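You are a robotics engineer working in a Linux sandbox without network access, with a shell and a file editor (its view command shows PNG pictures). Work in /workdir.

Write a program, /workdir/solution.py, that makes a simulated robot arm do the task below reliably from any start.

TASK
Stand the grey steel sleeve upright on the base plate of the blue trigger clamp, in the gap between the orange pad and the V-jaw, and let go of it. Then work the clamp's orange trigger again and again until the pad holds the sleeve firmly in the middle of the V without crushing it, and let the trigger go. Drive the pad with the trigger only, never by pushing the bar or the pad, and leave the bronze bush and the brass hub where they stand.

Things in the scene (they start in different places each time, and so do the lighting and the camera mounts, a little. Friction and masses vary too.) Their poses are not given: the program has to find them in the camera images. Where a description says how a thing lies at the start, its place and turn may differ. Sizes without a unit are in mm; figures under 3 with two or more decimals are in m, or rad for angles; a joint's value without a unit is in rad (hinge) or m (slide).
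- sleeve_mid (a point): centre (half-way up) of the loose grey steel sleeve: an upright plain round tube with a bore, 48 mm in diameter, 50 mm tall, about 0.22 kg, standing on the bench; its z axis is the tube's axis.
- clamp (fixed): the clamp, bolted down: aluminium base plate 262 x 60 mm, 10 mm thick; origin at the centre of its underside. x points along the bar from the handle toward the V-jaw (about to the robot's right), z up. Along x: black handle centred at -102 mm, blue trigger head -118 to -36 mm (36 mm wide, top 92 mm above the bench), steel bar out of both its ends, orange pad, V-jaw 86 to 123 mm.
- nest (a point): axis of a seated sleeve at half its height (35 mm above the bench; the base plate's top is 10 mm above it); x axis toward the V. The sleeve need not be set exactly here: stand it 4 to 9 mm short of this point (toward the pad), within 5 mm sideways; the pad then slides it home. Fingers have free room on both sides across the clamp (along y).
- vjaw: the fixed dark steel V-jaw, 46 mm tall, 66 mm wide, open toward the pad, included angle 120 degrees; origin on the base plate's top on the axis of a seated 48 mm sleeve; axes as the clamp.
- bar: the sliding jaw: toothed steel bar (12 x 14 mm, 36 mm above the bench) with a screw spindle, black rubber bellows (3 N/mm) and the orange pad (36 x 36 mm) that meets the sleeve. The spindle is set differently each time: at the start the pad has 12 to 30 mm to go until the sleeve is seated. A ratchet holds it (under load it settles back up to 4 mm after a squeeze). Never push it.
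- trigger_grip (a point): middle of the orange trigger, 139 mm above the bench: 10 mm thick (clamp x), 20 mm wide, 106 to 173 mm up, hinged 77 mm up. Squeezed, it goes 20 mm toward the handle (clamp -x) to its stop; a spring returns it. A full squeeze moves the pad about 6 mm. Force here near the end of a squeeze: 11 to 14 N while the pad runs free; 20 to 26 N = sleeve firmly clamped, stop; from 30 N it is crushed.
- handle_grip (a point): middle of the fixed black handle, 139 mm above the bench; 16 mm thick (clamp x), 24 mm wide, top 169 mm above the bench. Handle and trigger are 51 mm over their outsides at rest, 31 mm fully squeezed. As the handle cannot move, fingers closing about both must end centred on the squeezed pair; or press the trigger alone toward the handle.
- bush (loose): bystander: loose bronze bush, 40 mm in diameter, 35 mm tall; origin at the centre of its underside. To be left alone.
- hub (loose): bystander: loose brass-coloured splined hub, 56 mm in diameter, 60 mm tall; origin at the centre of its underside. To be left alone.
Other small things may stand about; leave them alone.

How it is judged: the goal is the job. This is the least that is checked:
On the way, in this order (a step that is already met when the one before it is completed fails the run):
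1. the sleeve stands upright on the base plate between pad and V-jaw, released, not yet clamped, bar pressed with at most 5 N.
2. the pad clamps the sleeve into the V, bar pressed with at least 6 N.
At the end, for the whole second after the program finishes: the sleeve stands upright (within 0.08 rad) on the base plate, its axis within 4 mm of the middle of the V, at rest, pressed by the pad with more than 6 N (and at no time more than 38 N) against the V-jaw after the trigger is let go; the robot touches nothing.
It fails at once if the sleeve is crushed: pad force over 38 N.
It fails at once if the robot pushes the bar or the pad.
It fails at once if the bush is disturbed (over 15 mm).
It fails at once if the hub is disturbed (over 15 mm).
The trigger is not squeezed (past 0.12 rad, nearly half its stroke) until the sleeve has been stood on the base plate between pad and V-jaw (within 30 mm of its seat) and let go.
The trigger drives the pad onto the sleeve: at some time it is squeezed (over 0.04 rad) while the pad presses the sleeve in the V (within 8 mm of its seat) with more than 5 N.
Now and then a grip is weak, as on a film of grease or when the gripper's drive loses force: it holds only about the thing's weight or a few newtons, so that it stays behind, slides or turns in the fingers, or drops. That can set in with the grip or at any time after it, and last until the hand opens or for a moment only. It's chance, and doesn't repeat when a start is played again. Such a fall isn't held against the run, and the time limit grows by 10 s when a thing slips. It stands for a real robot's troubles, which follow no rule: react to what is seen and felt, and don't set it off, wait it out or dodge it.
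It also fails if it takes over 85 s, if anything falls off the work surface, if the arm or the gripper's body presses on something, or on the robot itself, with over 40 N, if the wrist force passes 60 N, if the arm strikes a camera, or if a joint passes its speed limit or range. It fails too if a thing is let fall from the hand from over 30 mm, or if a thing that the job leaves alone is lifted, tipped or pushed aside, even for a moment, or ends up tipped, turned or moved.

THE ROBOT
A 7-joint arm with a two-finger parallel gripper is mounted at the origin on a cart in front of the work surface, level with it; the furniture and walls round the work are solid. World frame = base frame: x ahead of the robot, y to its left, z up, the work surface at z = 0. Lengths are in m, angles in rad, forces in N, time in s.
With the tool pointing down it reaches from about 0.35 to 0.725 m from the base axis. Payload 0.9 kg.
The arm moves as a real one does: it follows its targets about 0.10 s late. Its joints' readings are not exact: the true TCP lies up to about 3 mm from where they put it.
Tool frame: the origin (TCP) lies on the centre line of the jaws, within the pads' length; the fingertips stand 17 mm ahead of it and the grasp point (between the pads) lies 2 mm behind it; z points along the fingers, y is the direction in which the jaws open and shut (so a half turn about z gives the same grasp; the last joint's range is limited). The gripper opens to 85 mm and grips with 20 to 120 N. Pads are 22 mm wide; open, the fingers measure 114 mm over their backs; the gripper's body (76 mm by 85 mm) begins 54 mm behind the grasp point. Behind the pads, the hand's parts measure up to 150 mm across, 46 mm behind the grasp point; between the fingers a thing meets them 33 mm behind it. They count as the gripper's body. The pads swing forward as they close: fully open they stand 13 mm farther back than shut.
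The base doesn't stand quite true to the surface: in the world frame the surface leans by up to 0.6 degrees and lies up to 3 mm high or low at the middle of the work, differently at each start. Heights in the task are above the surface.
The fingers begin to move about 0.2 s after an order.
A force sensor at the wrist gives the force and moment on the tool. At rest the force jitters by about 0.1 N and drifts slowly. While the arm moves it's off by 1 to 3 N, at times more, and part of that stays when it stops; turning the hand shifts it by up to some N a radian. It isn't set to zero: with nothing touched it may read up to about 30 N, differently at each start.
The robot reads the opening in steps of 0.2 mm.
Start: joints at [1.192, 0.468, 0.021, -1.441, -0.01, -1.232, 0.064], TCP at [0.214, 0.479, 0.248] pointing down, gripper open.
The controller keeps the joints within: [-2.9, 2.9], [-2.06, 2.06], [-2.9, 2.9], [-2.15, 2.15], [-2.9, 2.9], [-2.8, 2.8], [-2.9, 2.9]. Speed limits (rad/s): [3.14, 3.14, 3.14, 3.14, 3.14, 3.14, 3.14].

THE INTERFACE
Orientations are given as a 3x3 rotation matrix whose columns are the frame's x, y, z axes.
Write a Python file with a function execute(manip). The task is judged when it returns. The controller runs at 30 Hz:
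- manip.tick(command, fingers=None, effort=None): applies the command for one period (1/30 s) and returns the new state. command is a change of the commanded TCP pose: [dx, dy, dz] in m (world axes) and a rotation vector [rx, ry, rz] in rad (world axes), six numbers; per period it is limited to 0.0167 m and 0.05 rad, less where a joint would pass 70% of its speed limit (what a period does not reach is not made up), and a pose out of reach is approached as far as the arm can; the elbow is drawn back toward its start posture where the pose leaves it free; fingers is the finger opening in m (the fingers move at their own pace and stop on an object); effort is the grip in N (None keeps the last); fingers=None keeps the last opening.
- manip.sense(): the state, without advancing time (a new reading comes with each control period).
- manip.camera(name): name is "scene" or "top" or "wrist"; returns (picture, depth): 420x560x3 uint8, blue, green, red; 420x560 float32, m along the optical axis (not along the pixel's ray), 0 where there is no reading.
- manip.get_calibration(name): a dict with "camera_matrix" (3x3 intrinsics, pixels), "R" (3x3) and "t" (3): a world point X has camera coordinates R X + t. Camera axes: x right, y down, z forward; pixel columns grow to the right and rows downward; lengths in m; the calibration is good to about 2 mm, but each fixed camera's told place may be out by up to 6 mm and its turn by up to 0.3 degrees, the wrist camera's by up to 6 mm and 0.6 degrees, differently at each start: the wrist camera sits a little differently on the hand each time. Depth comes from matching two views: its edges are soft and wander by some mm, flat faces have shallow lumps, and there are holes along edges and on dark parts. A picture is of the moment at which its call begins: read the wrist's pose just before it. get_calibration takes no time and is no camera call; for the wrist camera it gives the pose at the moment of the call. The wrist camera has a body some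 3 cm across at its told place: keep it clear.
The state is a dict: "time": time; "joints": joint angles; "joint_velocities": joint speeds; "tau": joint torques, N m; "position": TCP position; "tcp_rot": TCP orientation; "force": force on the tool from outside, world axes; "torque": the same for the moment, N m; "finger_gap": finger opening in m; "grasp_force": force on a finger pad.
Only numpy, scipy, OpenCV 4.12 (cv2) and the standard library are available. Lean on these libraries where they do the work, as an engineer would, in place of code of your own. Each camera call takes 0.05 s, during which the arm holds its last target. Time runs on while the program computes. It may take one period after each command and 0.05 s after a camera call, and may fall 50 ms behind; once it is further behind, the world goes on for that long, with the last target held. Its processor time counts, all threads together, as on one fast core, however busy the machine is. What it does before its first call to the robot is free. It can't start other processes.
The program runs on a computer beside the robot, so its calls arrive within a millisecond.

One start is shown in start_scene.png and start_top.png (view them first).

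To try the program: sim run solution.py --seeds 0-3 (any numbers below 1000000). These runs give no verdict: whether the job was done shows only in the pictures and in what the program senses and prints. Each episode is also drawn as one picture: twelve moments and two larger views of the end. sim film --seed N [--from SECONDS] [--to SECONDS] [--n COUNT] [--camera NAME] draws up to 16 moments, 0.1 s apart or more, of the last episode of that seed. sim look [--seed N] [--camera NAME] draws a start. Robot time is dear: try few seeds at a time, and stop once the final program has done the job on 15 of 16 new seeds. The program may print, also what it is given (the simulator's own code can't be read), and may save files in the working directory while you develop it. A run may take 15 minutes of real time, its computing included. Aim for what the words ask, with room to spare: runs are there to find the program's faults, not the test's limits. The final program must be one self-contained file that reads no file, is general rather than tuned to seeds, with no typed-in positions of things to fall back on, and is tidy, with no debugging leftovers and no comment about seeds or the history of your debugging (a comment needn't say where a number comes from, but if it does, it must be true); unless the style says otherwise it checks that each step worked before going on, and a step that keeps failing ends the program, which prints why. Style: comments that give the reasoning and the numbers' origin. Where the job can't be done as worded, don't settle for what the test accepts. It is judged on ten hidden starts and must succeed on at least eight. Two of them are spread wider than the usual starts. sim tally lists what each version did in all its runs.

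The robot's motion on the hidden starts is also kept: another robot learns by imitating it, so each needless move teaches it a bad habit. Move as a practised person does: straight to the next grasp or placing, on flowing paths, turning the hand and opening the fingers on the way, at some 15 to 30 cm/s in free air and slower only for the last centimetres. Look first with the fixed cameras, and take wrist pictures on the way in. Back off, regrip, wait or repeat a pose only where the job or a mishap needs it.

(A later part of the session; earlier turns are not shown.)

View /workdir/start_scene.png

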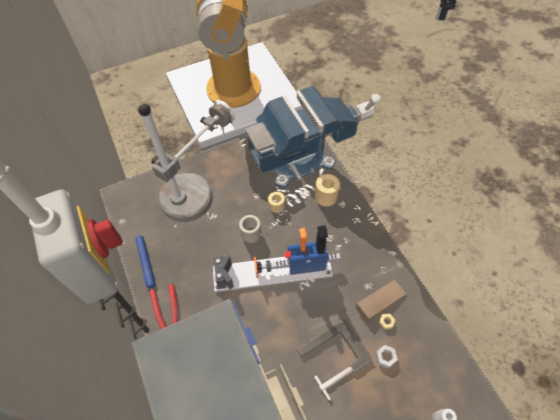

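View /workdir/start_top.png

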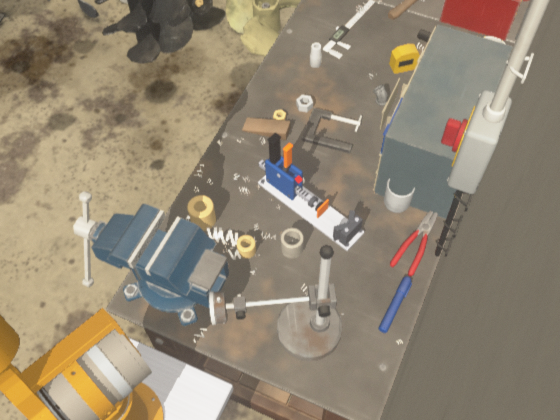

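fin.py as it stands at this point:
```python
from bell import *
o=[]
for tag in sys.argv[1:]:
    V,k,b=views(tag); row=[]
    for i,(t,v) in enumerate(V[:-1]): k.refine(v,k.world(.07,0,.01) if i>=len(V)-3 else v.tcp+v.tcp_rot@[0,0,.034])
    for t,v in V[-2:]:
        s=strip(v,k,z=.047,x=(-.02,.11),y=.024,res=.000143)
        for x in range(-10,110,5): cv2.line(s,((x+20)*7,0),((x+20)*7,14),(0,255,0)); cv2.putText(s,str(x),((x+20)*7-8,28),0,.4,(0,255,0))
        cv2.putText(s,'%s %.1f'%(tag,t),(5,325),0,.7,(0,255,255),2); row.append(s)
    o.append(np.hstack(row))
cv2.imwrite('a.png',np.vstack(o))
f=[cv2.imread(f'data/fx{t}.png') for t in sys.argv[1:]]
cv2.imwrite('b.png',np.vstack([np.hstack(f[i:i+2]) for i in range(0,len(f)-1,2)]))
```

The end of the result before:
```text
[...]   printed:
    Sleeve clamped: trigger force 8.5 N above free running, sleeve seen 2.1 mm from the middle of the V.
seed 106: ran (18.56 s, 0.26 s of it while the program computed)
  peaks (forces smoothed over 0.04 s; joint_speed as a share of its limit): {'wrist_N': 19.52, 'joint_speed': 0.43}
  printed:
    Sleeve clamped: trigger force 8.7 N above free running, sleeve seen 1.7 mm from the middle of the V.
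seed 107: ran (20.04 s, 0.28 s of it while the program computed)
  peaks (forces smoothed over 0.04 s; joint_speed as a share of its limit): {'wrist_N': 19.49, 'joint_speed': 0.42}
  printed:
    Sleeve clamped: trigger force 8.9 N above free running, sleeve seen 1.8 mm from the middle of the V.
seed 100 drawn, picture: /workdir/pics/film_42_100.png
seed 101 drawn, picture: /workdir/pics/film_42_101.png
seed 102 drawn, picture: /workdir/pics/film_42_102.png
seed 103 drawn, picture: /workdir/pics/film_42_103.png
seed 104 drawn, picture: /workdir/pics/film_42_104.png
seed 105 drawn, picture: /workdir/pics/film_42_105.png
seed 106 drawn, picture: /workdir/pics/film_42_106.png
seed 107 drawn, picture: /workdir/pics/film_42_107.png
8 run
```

```bash
cd /workdir; sim run solution.py --seeds 108-115; cat > sheet.py <<'E'
import cv2,glob,numpy as np
for n,seeds in (('a',range(100,108)),('b',range(108,116))):
    T=[]
    for s in seeds:
        im=cv2.imread(glob.glob(f'pics/film_*_{s}.png')[0])
        first=cv2.resize(im[50:200,60:260],(300,225)); last=cv2.resize(im[500:650,960:1160],(300,225))
        t=np.hstack([np.vstack([first,last]),cv2.resize(im[760:1060,200:600],(600,450))]); cv2.putText(t,str(s),(310,30),0,1,(0,255,255),2); T.append(t)
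    cv2.imwrite(n+'.png',np.vstack([np.hstack(T[i:i+2]) for i in range(0,8,2)]))
E
python3 sheet.py
```

View /workdir/a.png

View /workdir/b.png

```text
seed 108: ran (22.44 s, 0.24 s of it while the program computed)
  peaks (forces smoothed over 0.04 s; joint_speed as a share of its limit): {'wrist_N': 17.59, 'joint_speed': 0.42}
  printed:
    Sleeve clamped: trigger force 8.8 N above free running, sleeve seen 3.0 mm from the middle of the V.
seed 109: ran (21.53 s, 0.6 s of it while the program computed)
  peaks (forces smoothed over 0.04 s; joint_speed as a share of its limit): {'wrist_N': 17.29, 'joint_speed': 0.42}
  printed:
    Sleeve clamped: trigger force 8.7 N above free running, sleeve seen 2.4 mm from the middle of the V.
seed 110: ran (18.54 s, 0.23 s of it while the program computed)
  peaks (forces smoothed over 0.04 s; joint_speed as a share of its limit): {'wrist_N': 17.8, 'joint_speed': 0.43}
  printed:
    Sleeve clamped: trigger force 8.7 N above free running, sleeve seen 0.9 mm from the middle of the V.
seed 111: ran (21.09 s, 0.34 s of it while the program computed)
  peaks (forces smoothed over 0.04 s; joint_speed as a share of its limit): {'wrist_N': 17.79, 'joint_speed': 0.42}
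  printed:
    Sleeve clamped: trigger force 9.0 N above free running, sleeve seen 2.1 mm from the middle of the V.
seed 112: ran (20.7 s, 0.2 s of it while the program computed)
  peaks (forces smoothed over 0.04 s; joint_speed as a share of its limit): {'wrist_N': 17.78, 'joint_speed': 0.43}
  printed:
    Sleeve clamped: trigger force 8.8 N above free running, sleeve seen 1.0 mm from the middle of the V.
seed 113: ran (19.09 s, 0.23 s of it while the program computed)
  peaks (forces smoothed over 0.04 s; joint_speed as a share of its limit): {'wrist_N': 17.94, 'joint_speed': 0.42}
  printed:
    Sleeve clamped: trigger force 8.9 N above free running, sleeve seen 1.3 mm from the middle of the V.
seed 114: ran (19.38 s, 0.27 s of it while the program computed)
  peaks (forces smoothed over 0.04 s; joint_speed as a share of its limit): {'wrist_N': 19.0, 'joint_speed': 0.43}
  printed:
    At 4.7 s the grip went weak.
    Sleeve clamped: trigger force 8.7 N above free running, sleeve seen 1.4 mm from the middle of the V.
seed 115: ran (21.53 s, 0.18 s of it while the program computed)
  peaks (forces smoothed over 0.04 s; joint_speed as a share of its limit): {'wrist_N': 17.78, 'joint_speed': 0.43}
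  printed:
    Sleeve clamped: trigger force 8.7 N above free running, sleeve seen 2.4 mm from the middle of the V.
seed 108 drawn, picture: /workdir/pics/film_50_108.png
seed 109 drawn, picture: /workdir/pics/film_50_109.png
seed 110 drawn, picture: /workdir/pics/film_50_110.png
seed 111 drawn, picture: /workdir/pics/film_50_111.png
seed 112 drawn, picture: /workdir/pics/film_50_112.png
seed 113 drawn, picture: /workdir/pics/film_50_113.png
seed 114 drawn, picture: /workdir/pics/film_50_114.png
seed 115 drawn, picture: /workdir/pics/film_50_115.png
8 run
```

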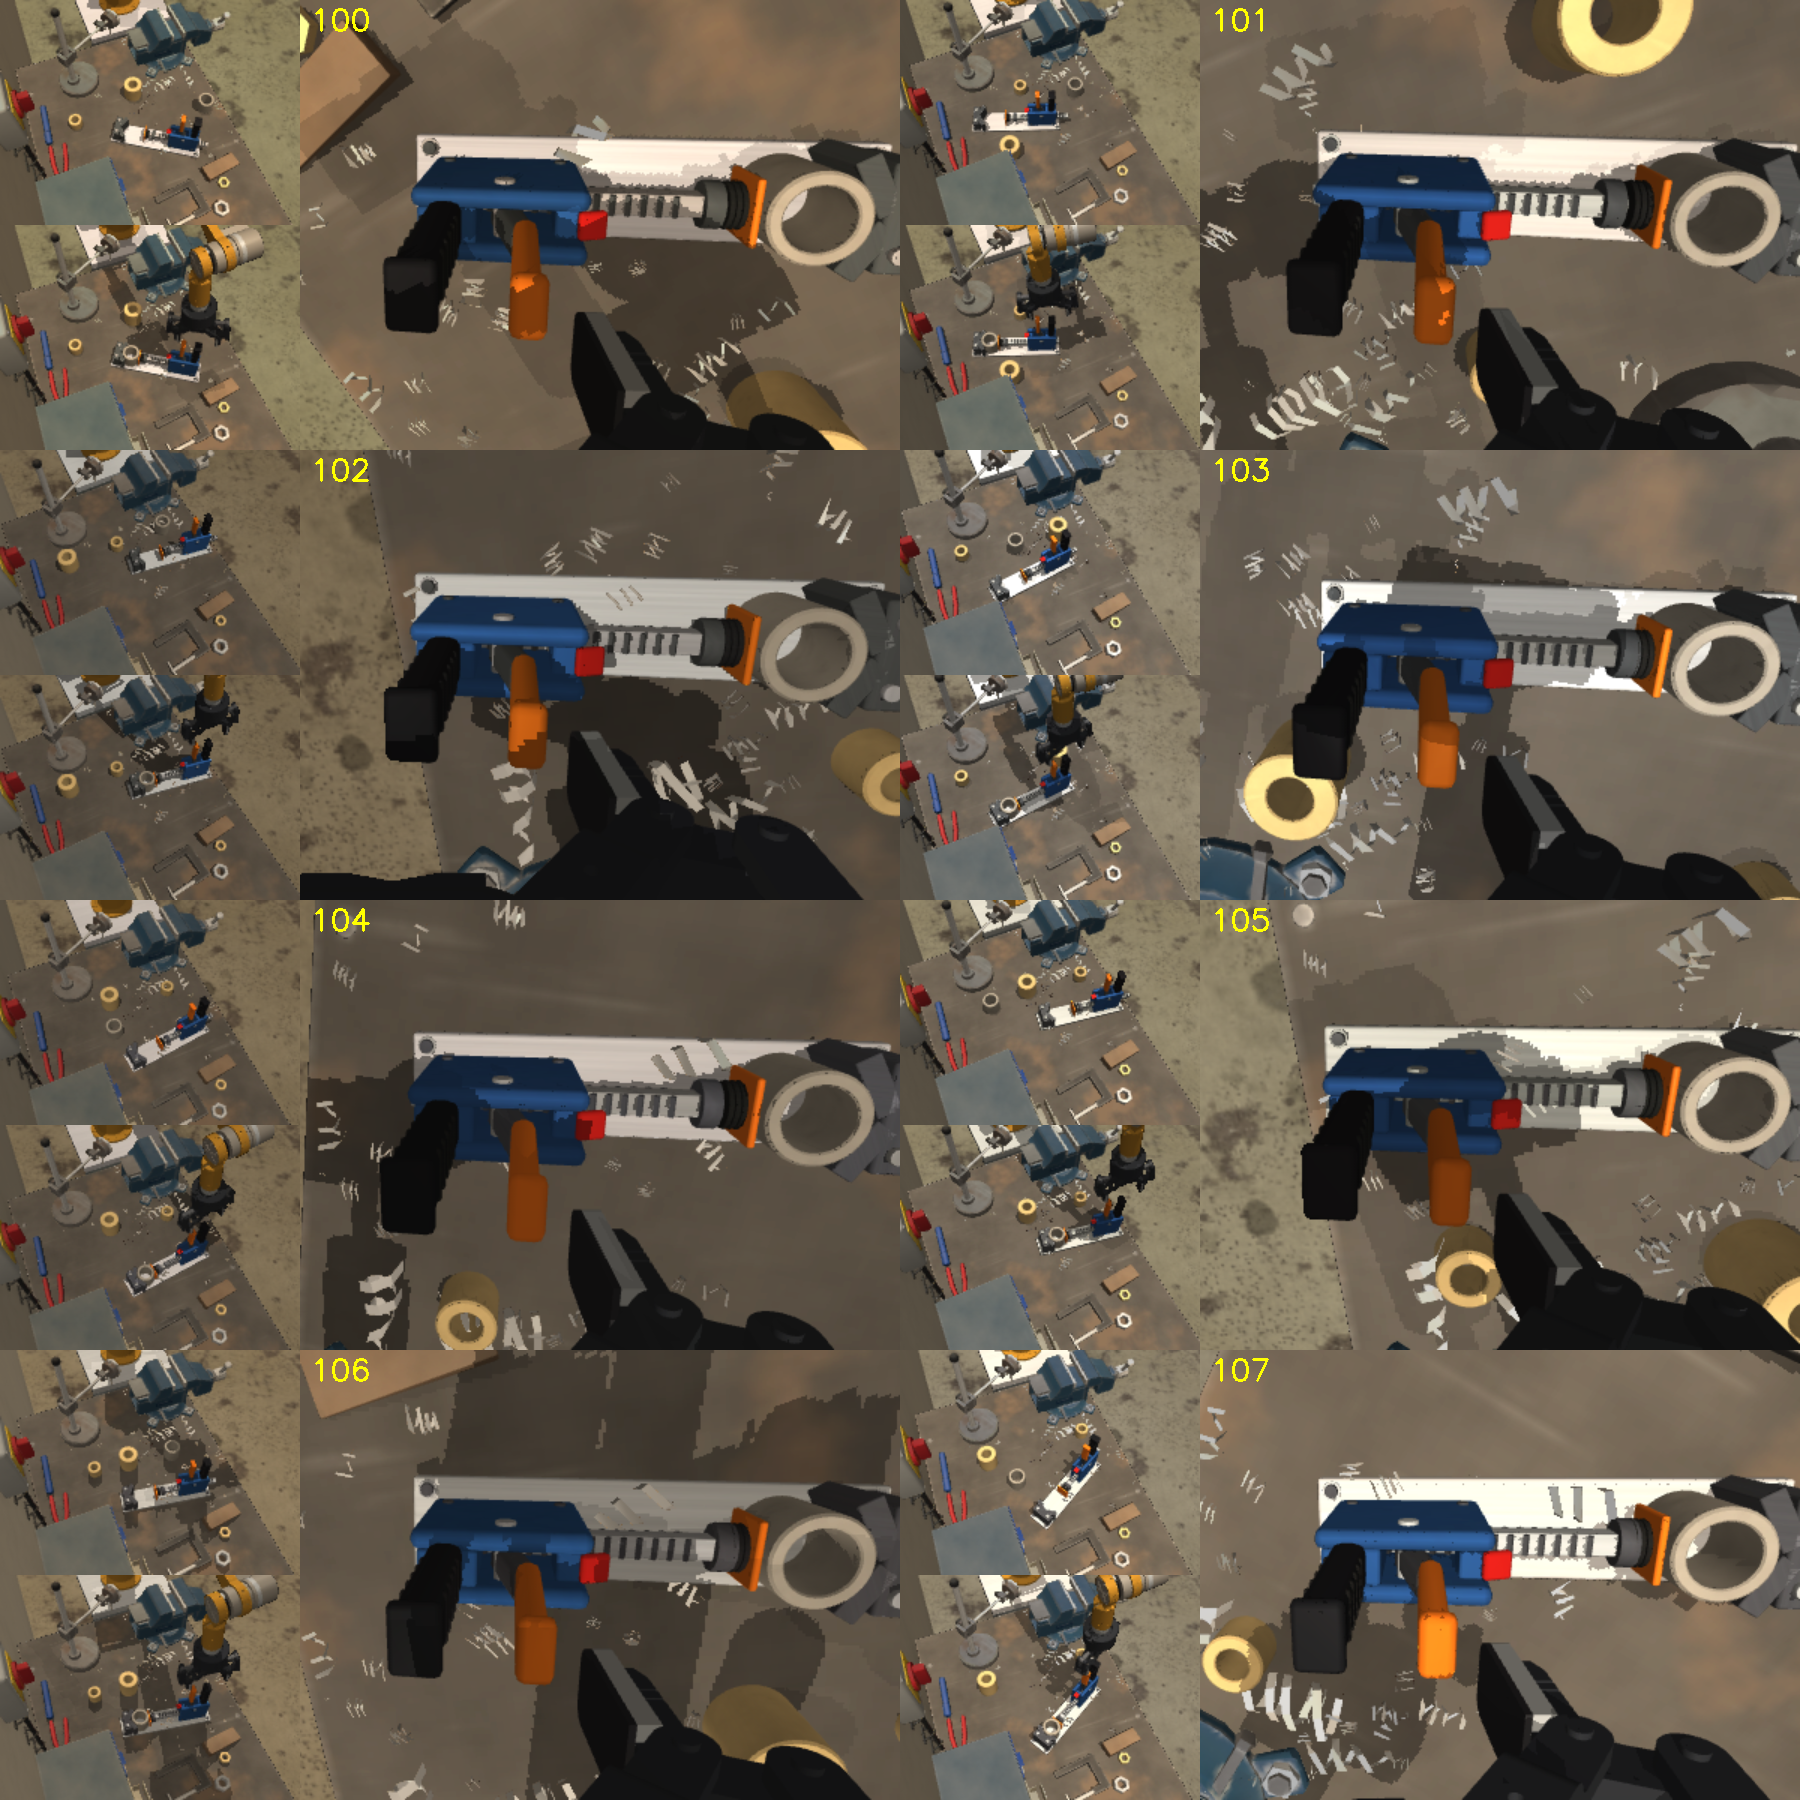

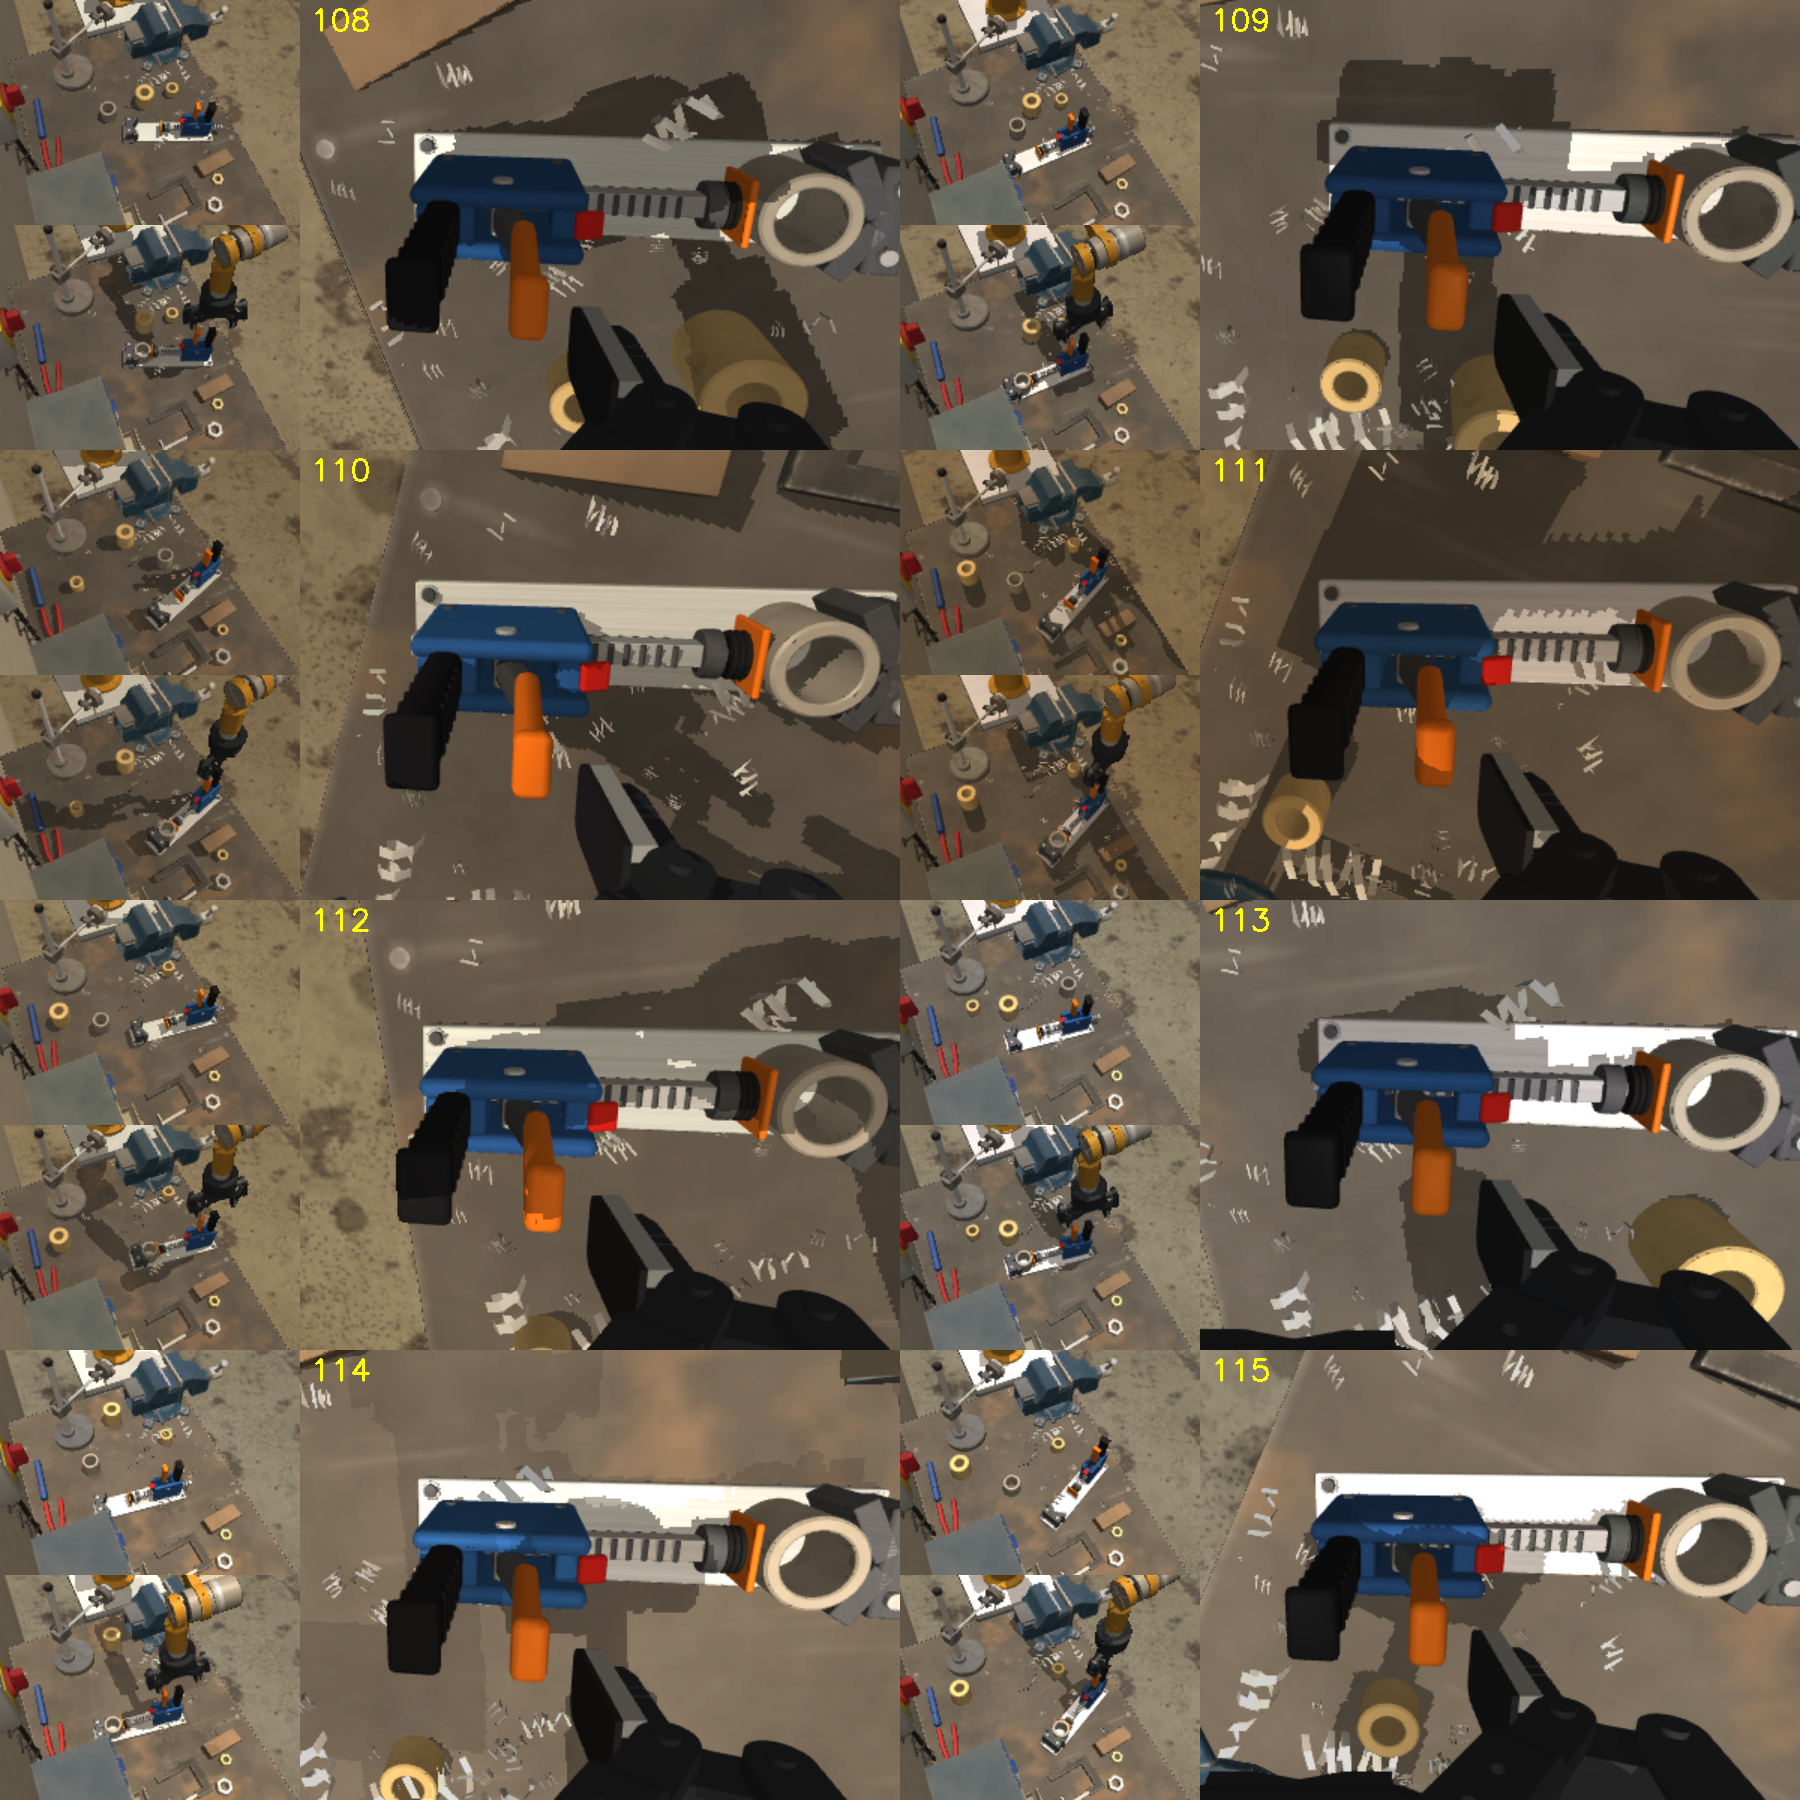

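```bash
cd /workdir; python3 fin.py 153809 382262 309790 157627; sim tally | tail -30; grep -n -i -E "seed|debug|open\(" solution.py
```

View /workdir/a.png

```text
versions 1-6: 18 runs
version 7, i1.py: 1 runs, on seeds 2; peak wrist force 17 N, highest fall 1 mm, largest shift of a thing to be left alone 0 mm
version 8, i2.py: 1 runs, on seeds 4; peak wrist force 13 N, highest fall 43 mm, largest shift of a thing to be left alone 0 mm
version 9, i3.py: 1 runs, on seeds 5; peak wrist force 32 N, highest fall 26 mm, largest shift of a thing to be left alone 0 mm
version 10, i2.py: 1 runs, on seeds 4; peak wrist force 18 N, highest fall 35 mm, largest shift of a thing to be left alone 0 mm
version 11, dev.py: 6 runs, on seeds 20-25; peak wrist force 19 N, highest fall 0 mm, largest shift of a thing to be left alone 0 mm
version 12, flip.py: 1 runs, on seeds 8; peak wrist force 17 N, highest fall 0 mm, largest shift of a thing to be left alone 0 mm
version 13, i3.py: 1 runs, on seeds 5; peak wrist force 42 N, highest fall 44 mm, largest shift of a thing to be left alone 0 mm
version 14, i3.py: 1 runs, on seeds 5; peak wrist force 17 N, highest fall 43 mm, largest shift of a thing to be left alone 0 mm
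version 15, i1.py: 1 runs, on seeds 1; peak wrist force 19 N, highest fall 1 mm, largest shift of a thing to be left alone 0 mm
version 16, i3.py: 1 runs, on seeds 5; peak wrist force 17 N, highest fall 39 mm, largest shift of a thing to be left alone 0 mm
version 17, i1.py: 1 runs, on seeds 10; peak wrist force 18 N, highest fall 90 mm, largest shift of a thing to be left alone 0 mm
version 18, solution.py as it stands: 16 runs, on seeds 100-115; peak wrist force 20 N, highest fall 0 mm, largest shift of a thing to be left alone 0 mm
[ WARN:0@7.751] global loadsave.cpp:275 findDecoder imread_('data/fx153809.png'): can't open/read file: check file path/integrity
[ WARN:0@7.751] global loadsave.cpp:275 findDecoder imread_('data/fx382262.png'): can't open/read file: check file path/integrity
[ WARN:0@7.751] global loadsave.cpp:275 findDecoder imread_('data/fx309790.png'): can't open/read file: check file path/integrity
[ WARN:0@7.751] global loadsave.cpp:275 findDecoder imread_('data/fx157627.png'): can't open/read file: check file path/integrity
Traceback (most recent call last):
  File "/workdir/fin.py", line 13, in <module>
    cv2.imwrite('b.png',np.vstack([np.hstack(f[i:i+2]) for i in range(0,len(f)-1,2)]))
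    ~~~~~~~~~~~^^^^^^^^^^^^^^^^^^^^^^^^^^^^^^^^^^^^^^^^^^^^^^^^^^^^^^^^^^^^^^^^^^^^^^^
cv2.error: OpenCV(4.12.0) :-1: error: (-5:Bad argument) in function 'imwrite'
> Overload resolution failed:
>  - img data type = object is not supported
>  - Expected Ptr<cv::UMat> for argument 'img'
```

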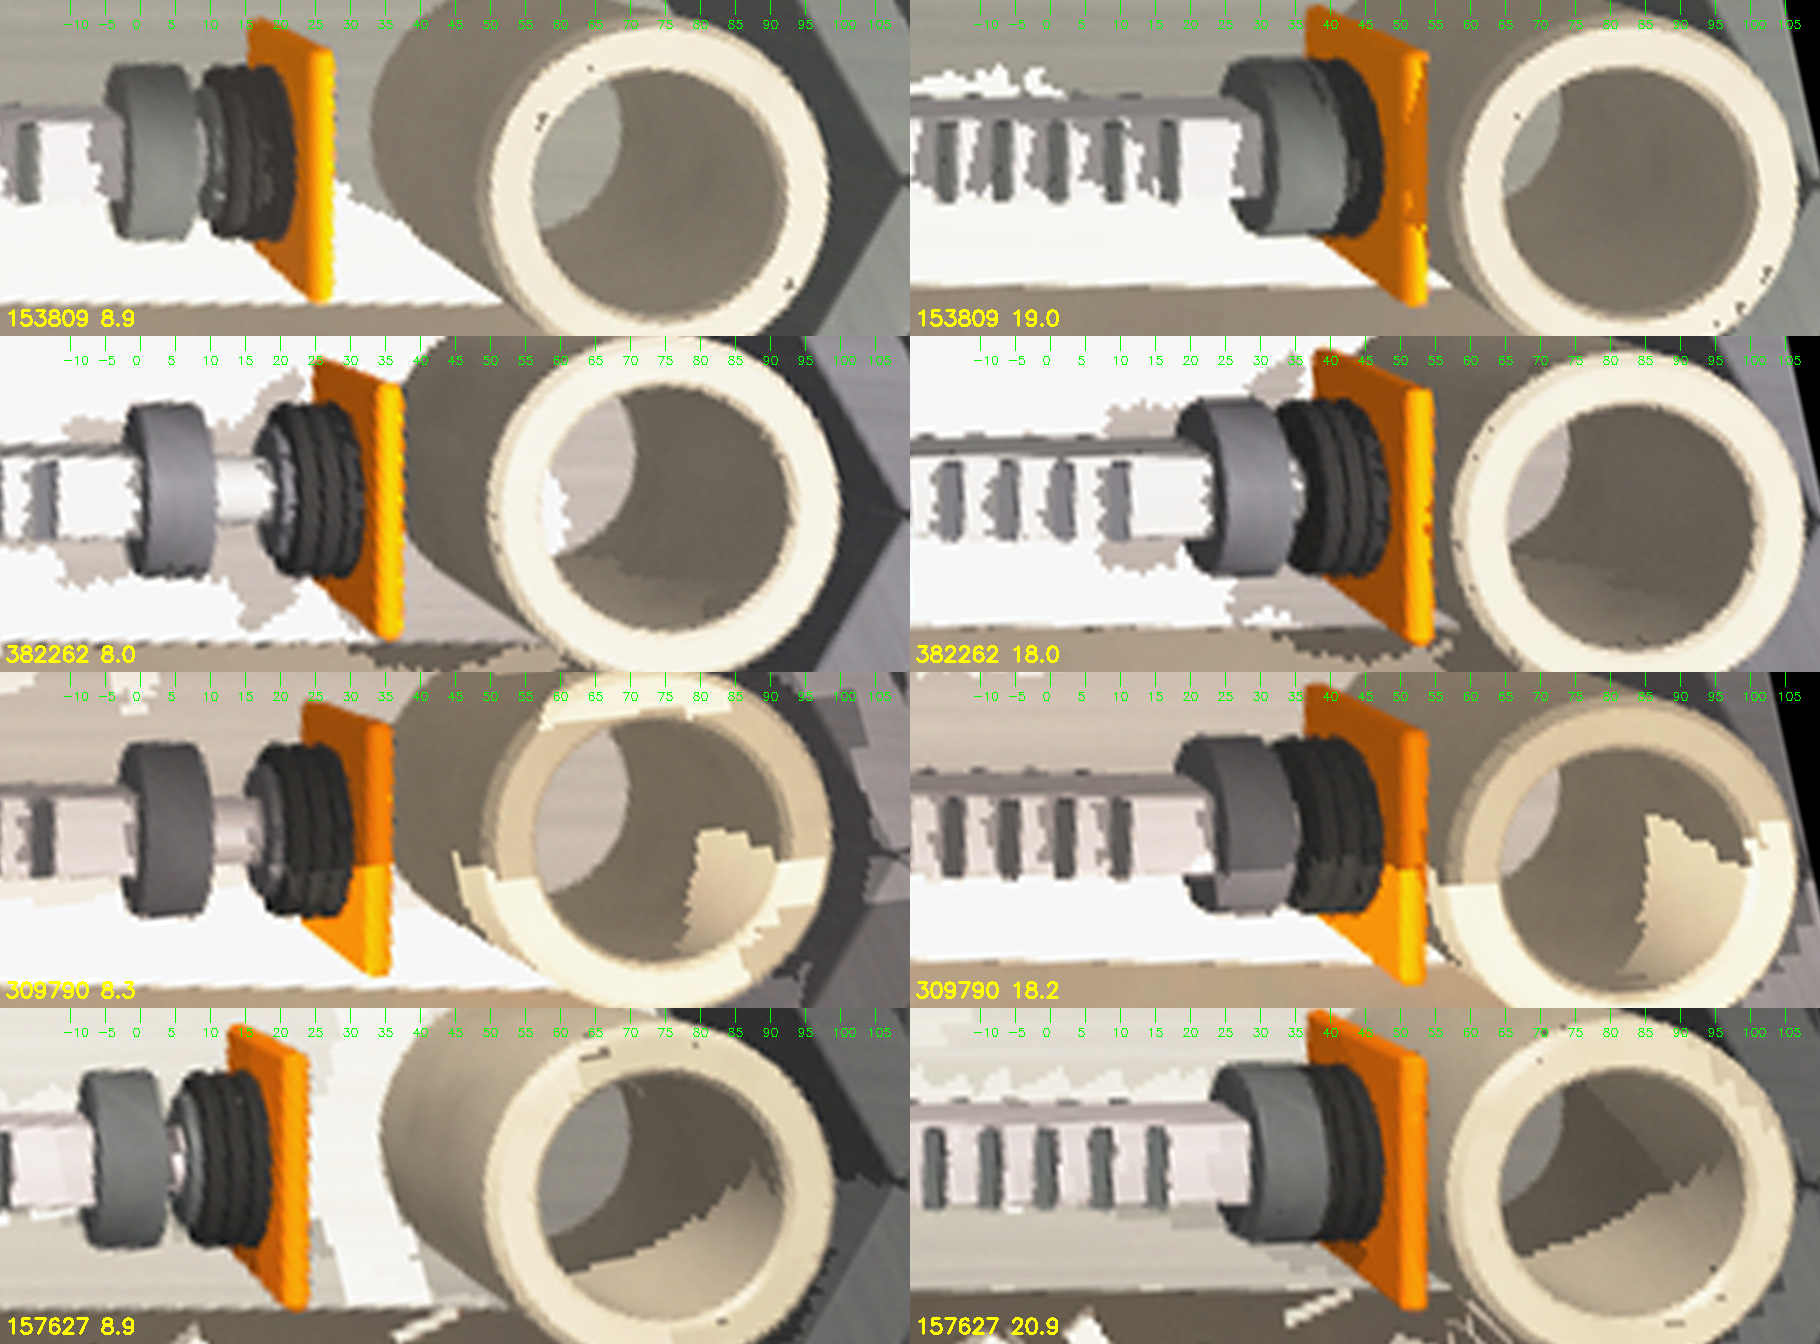

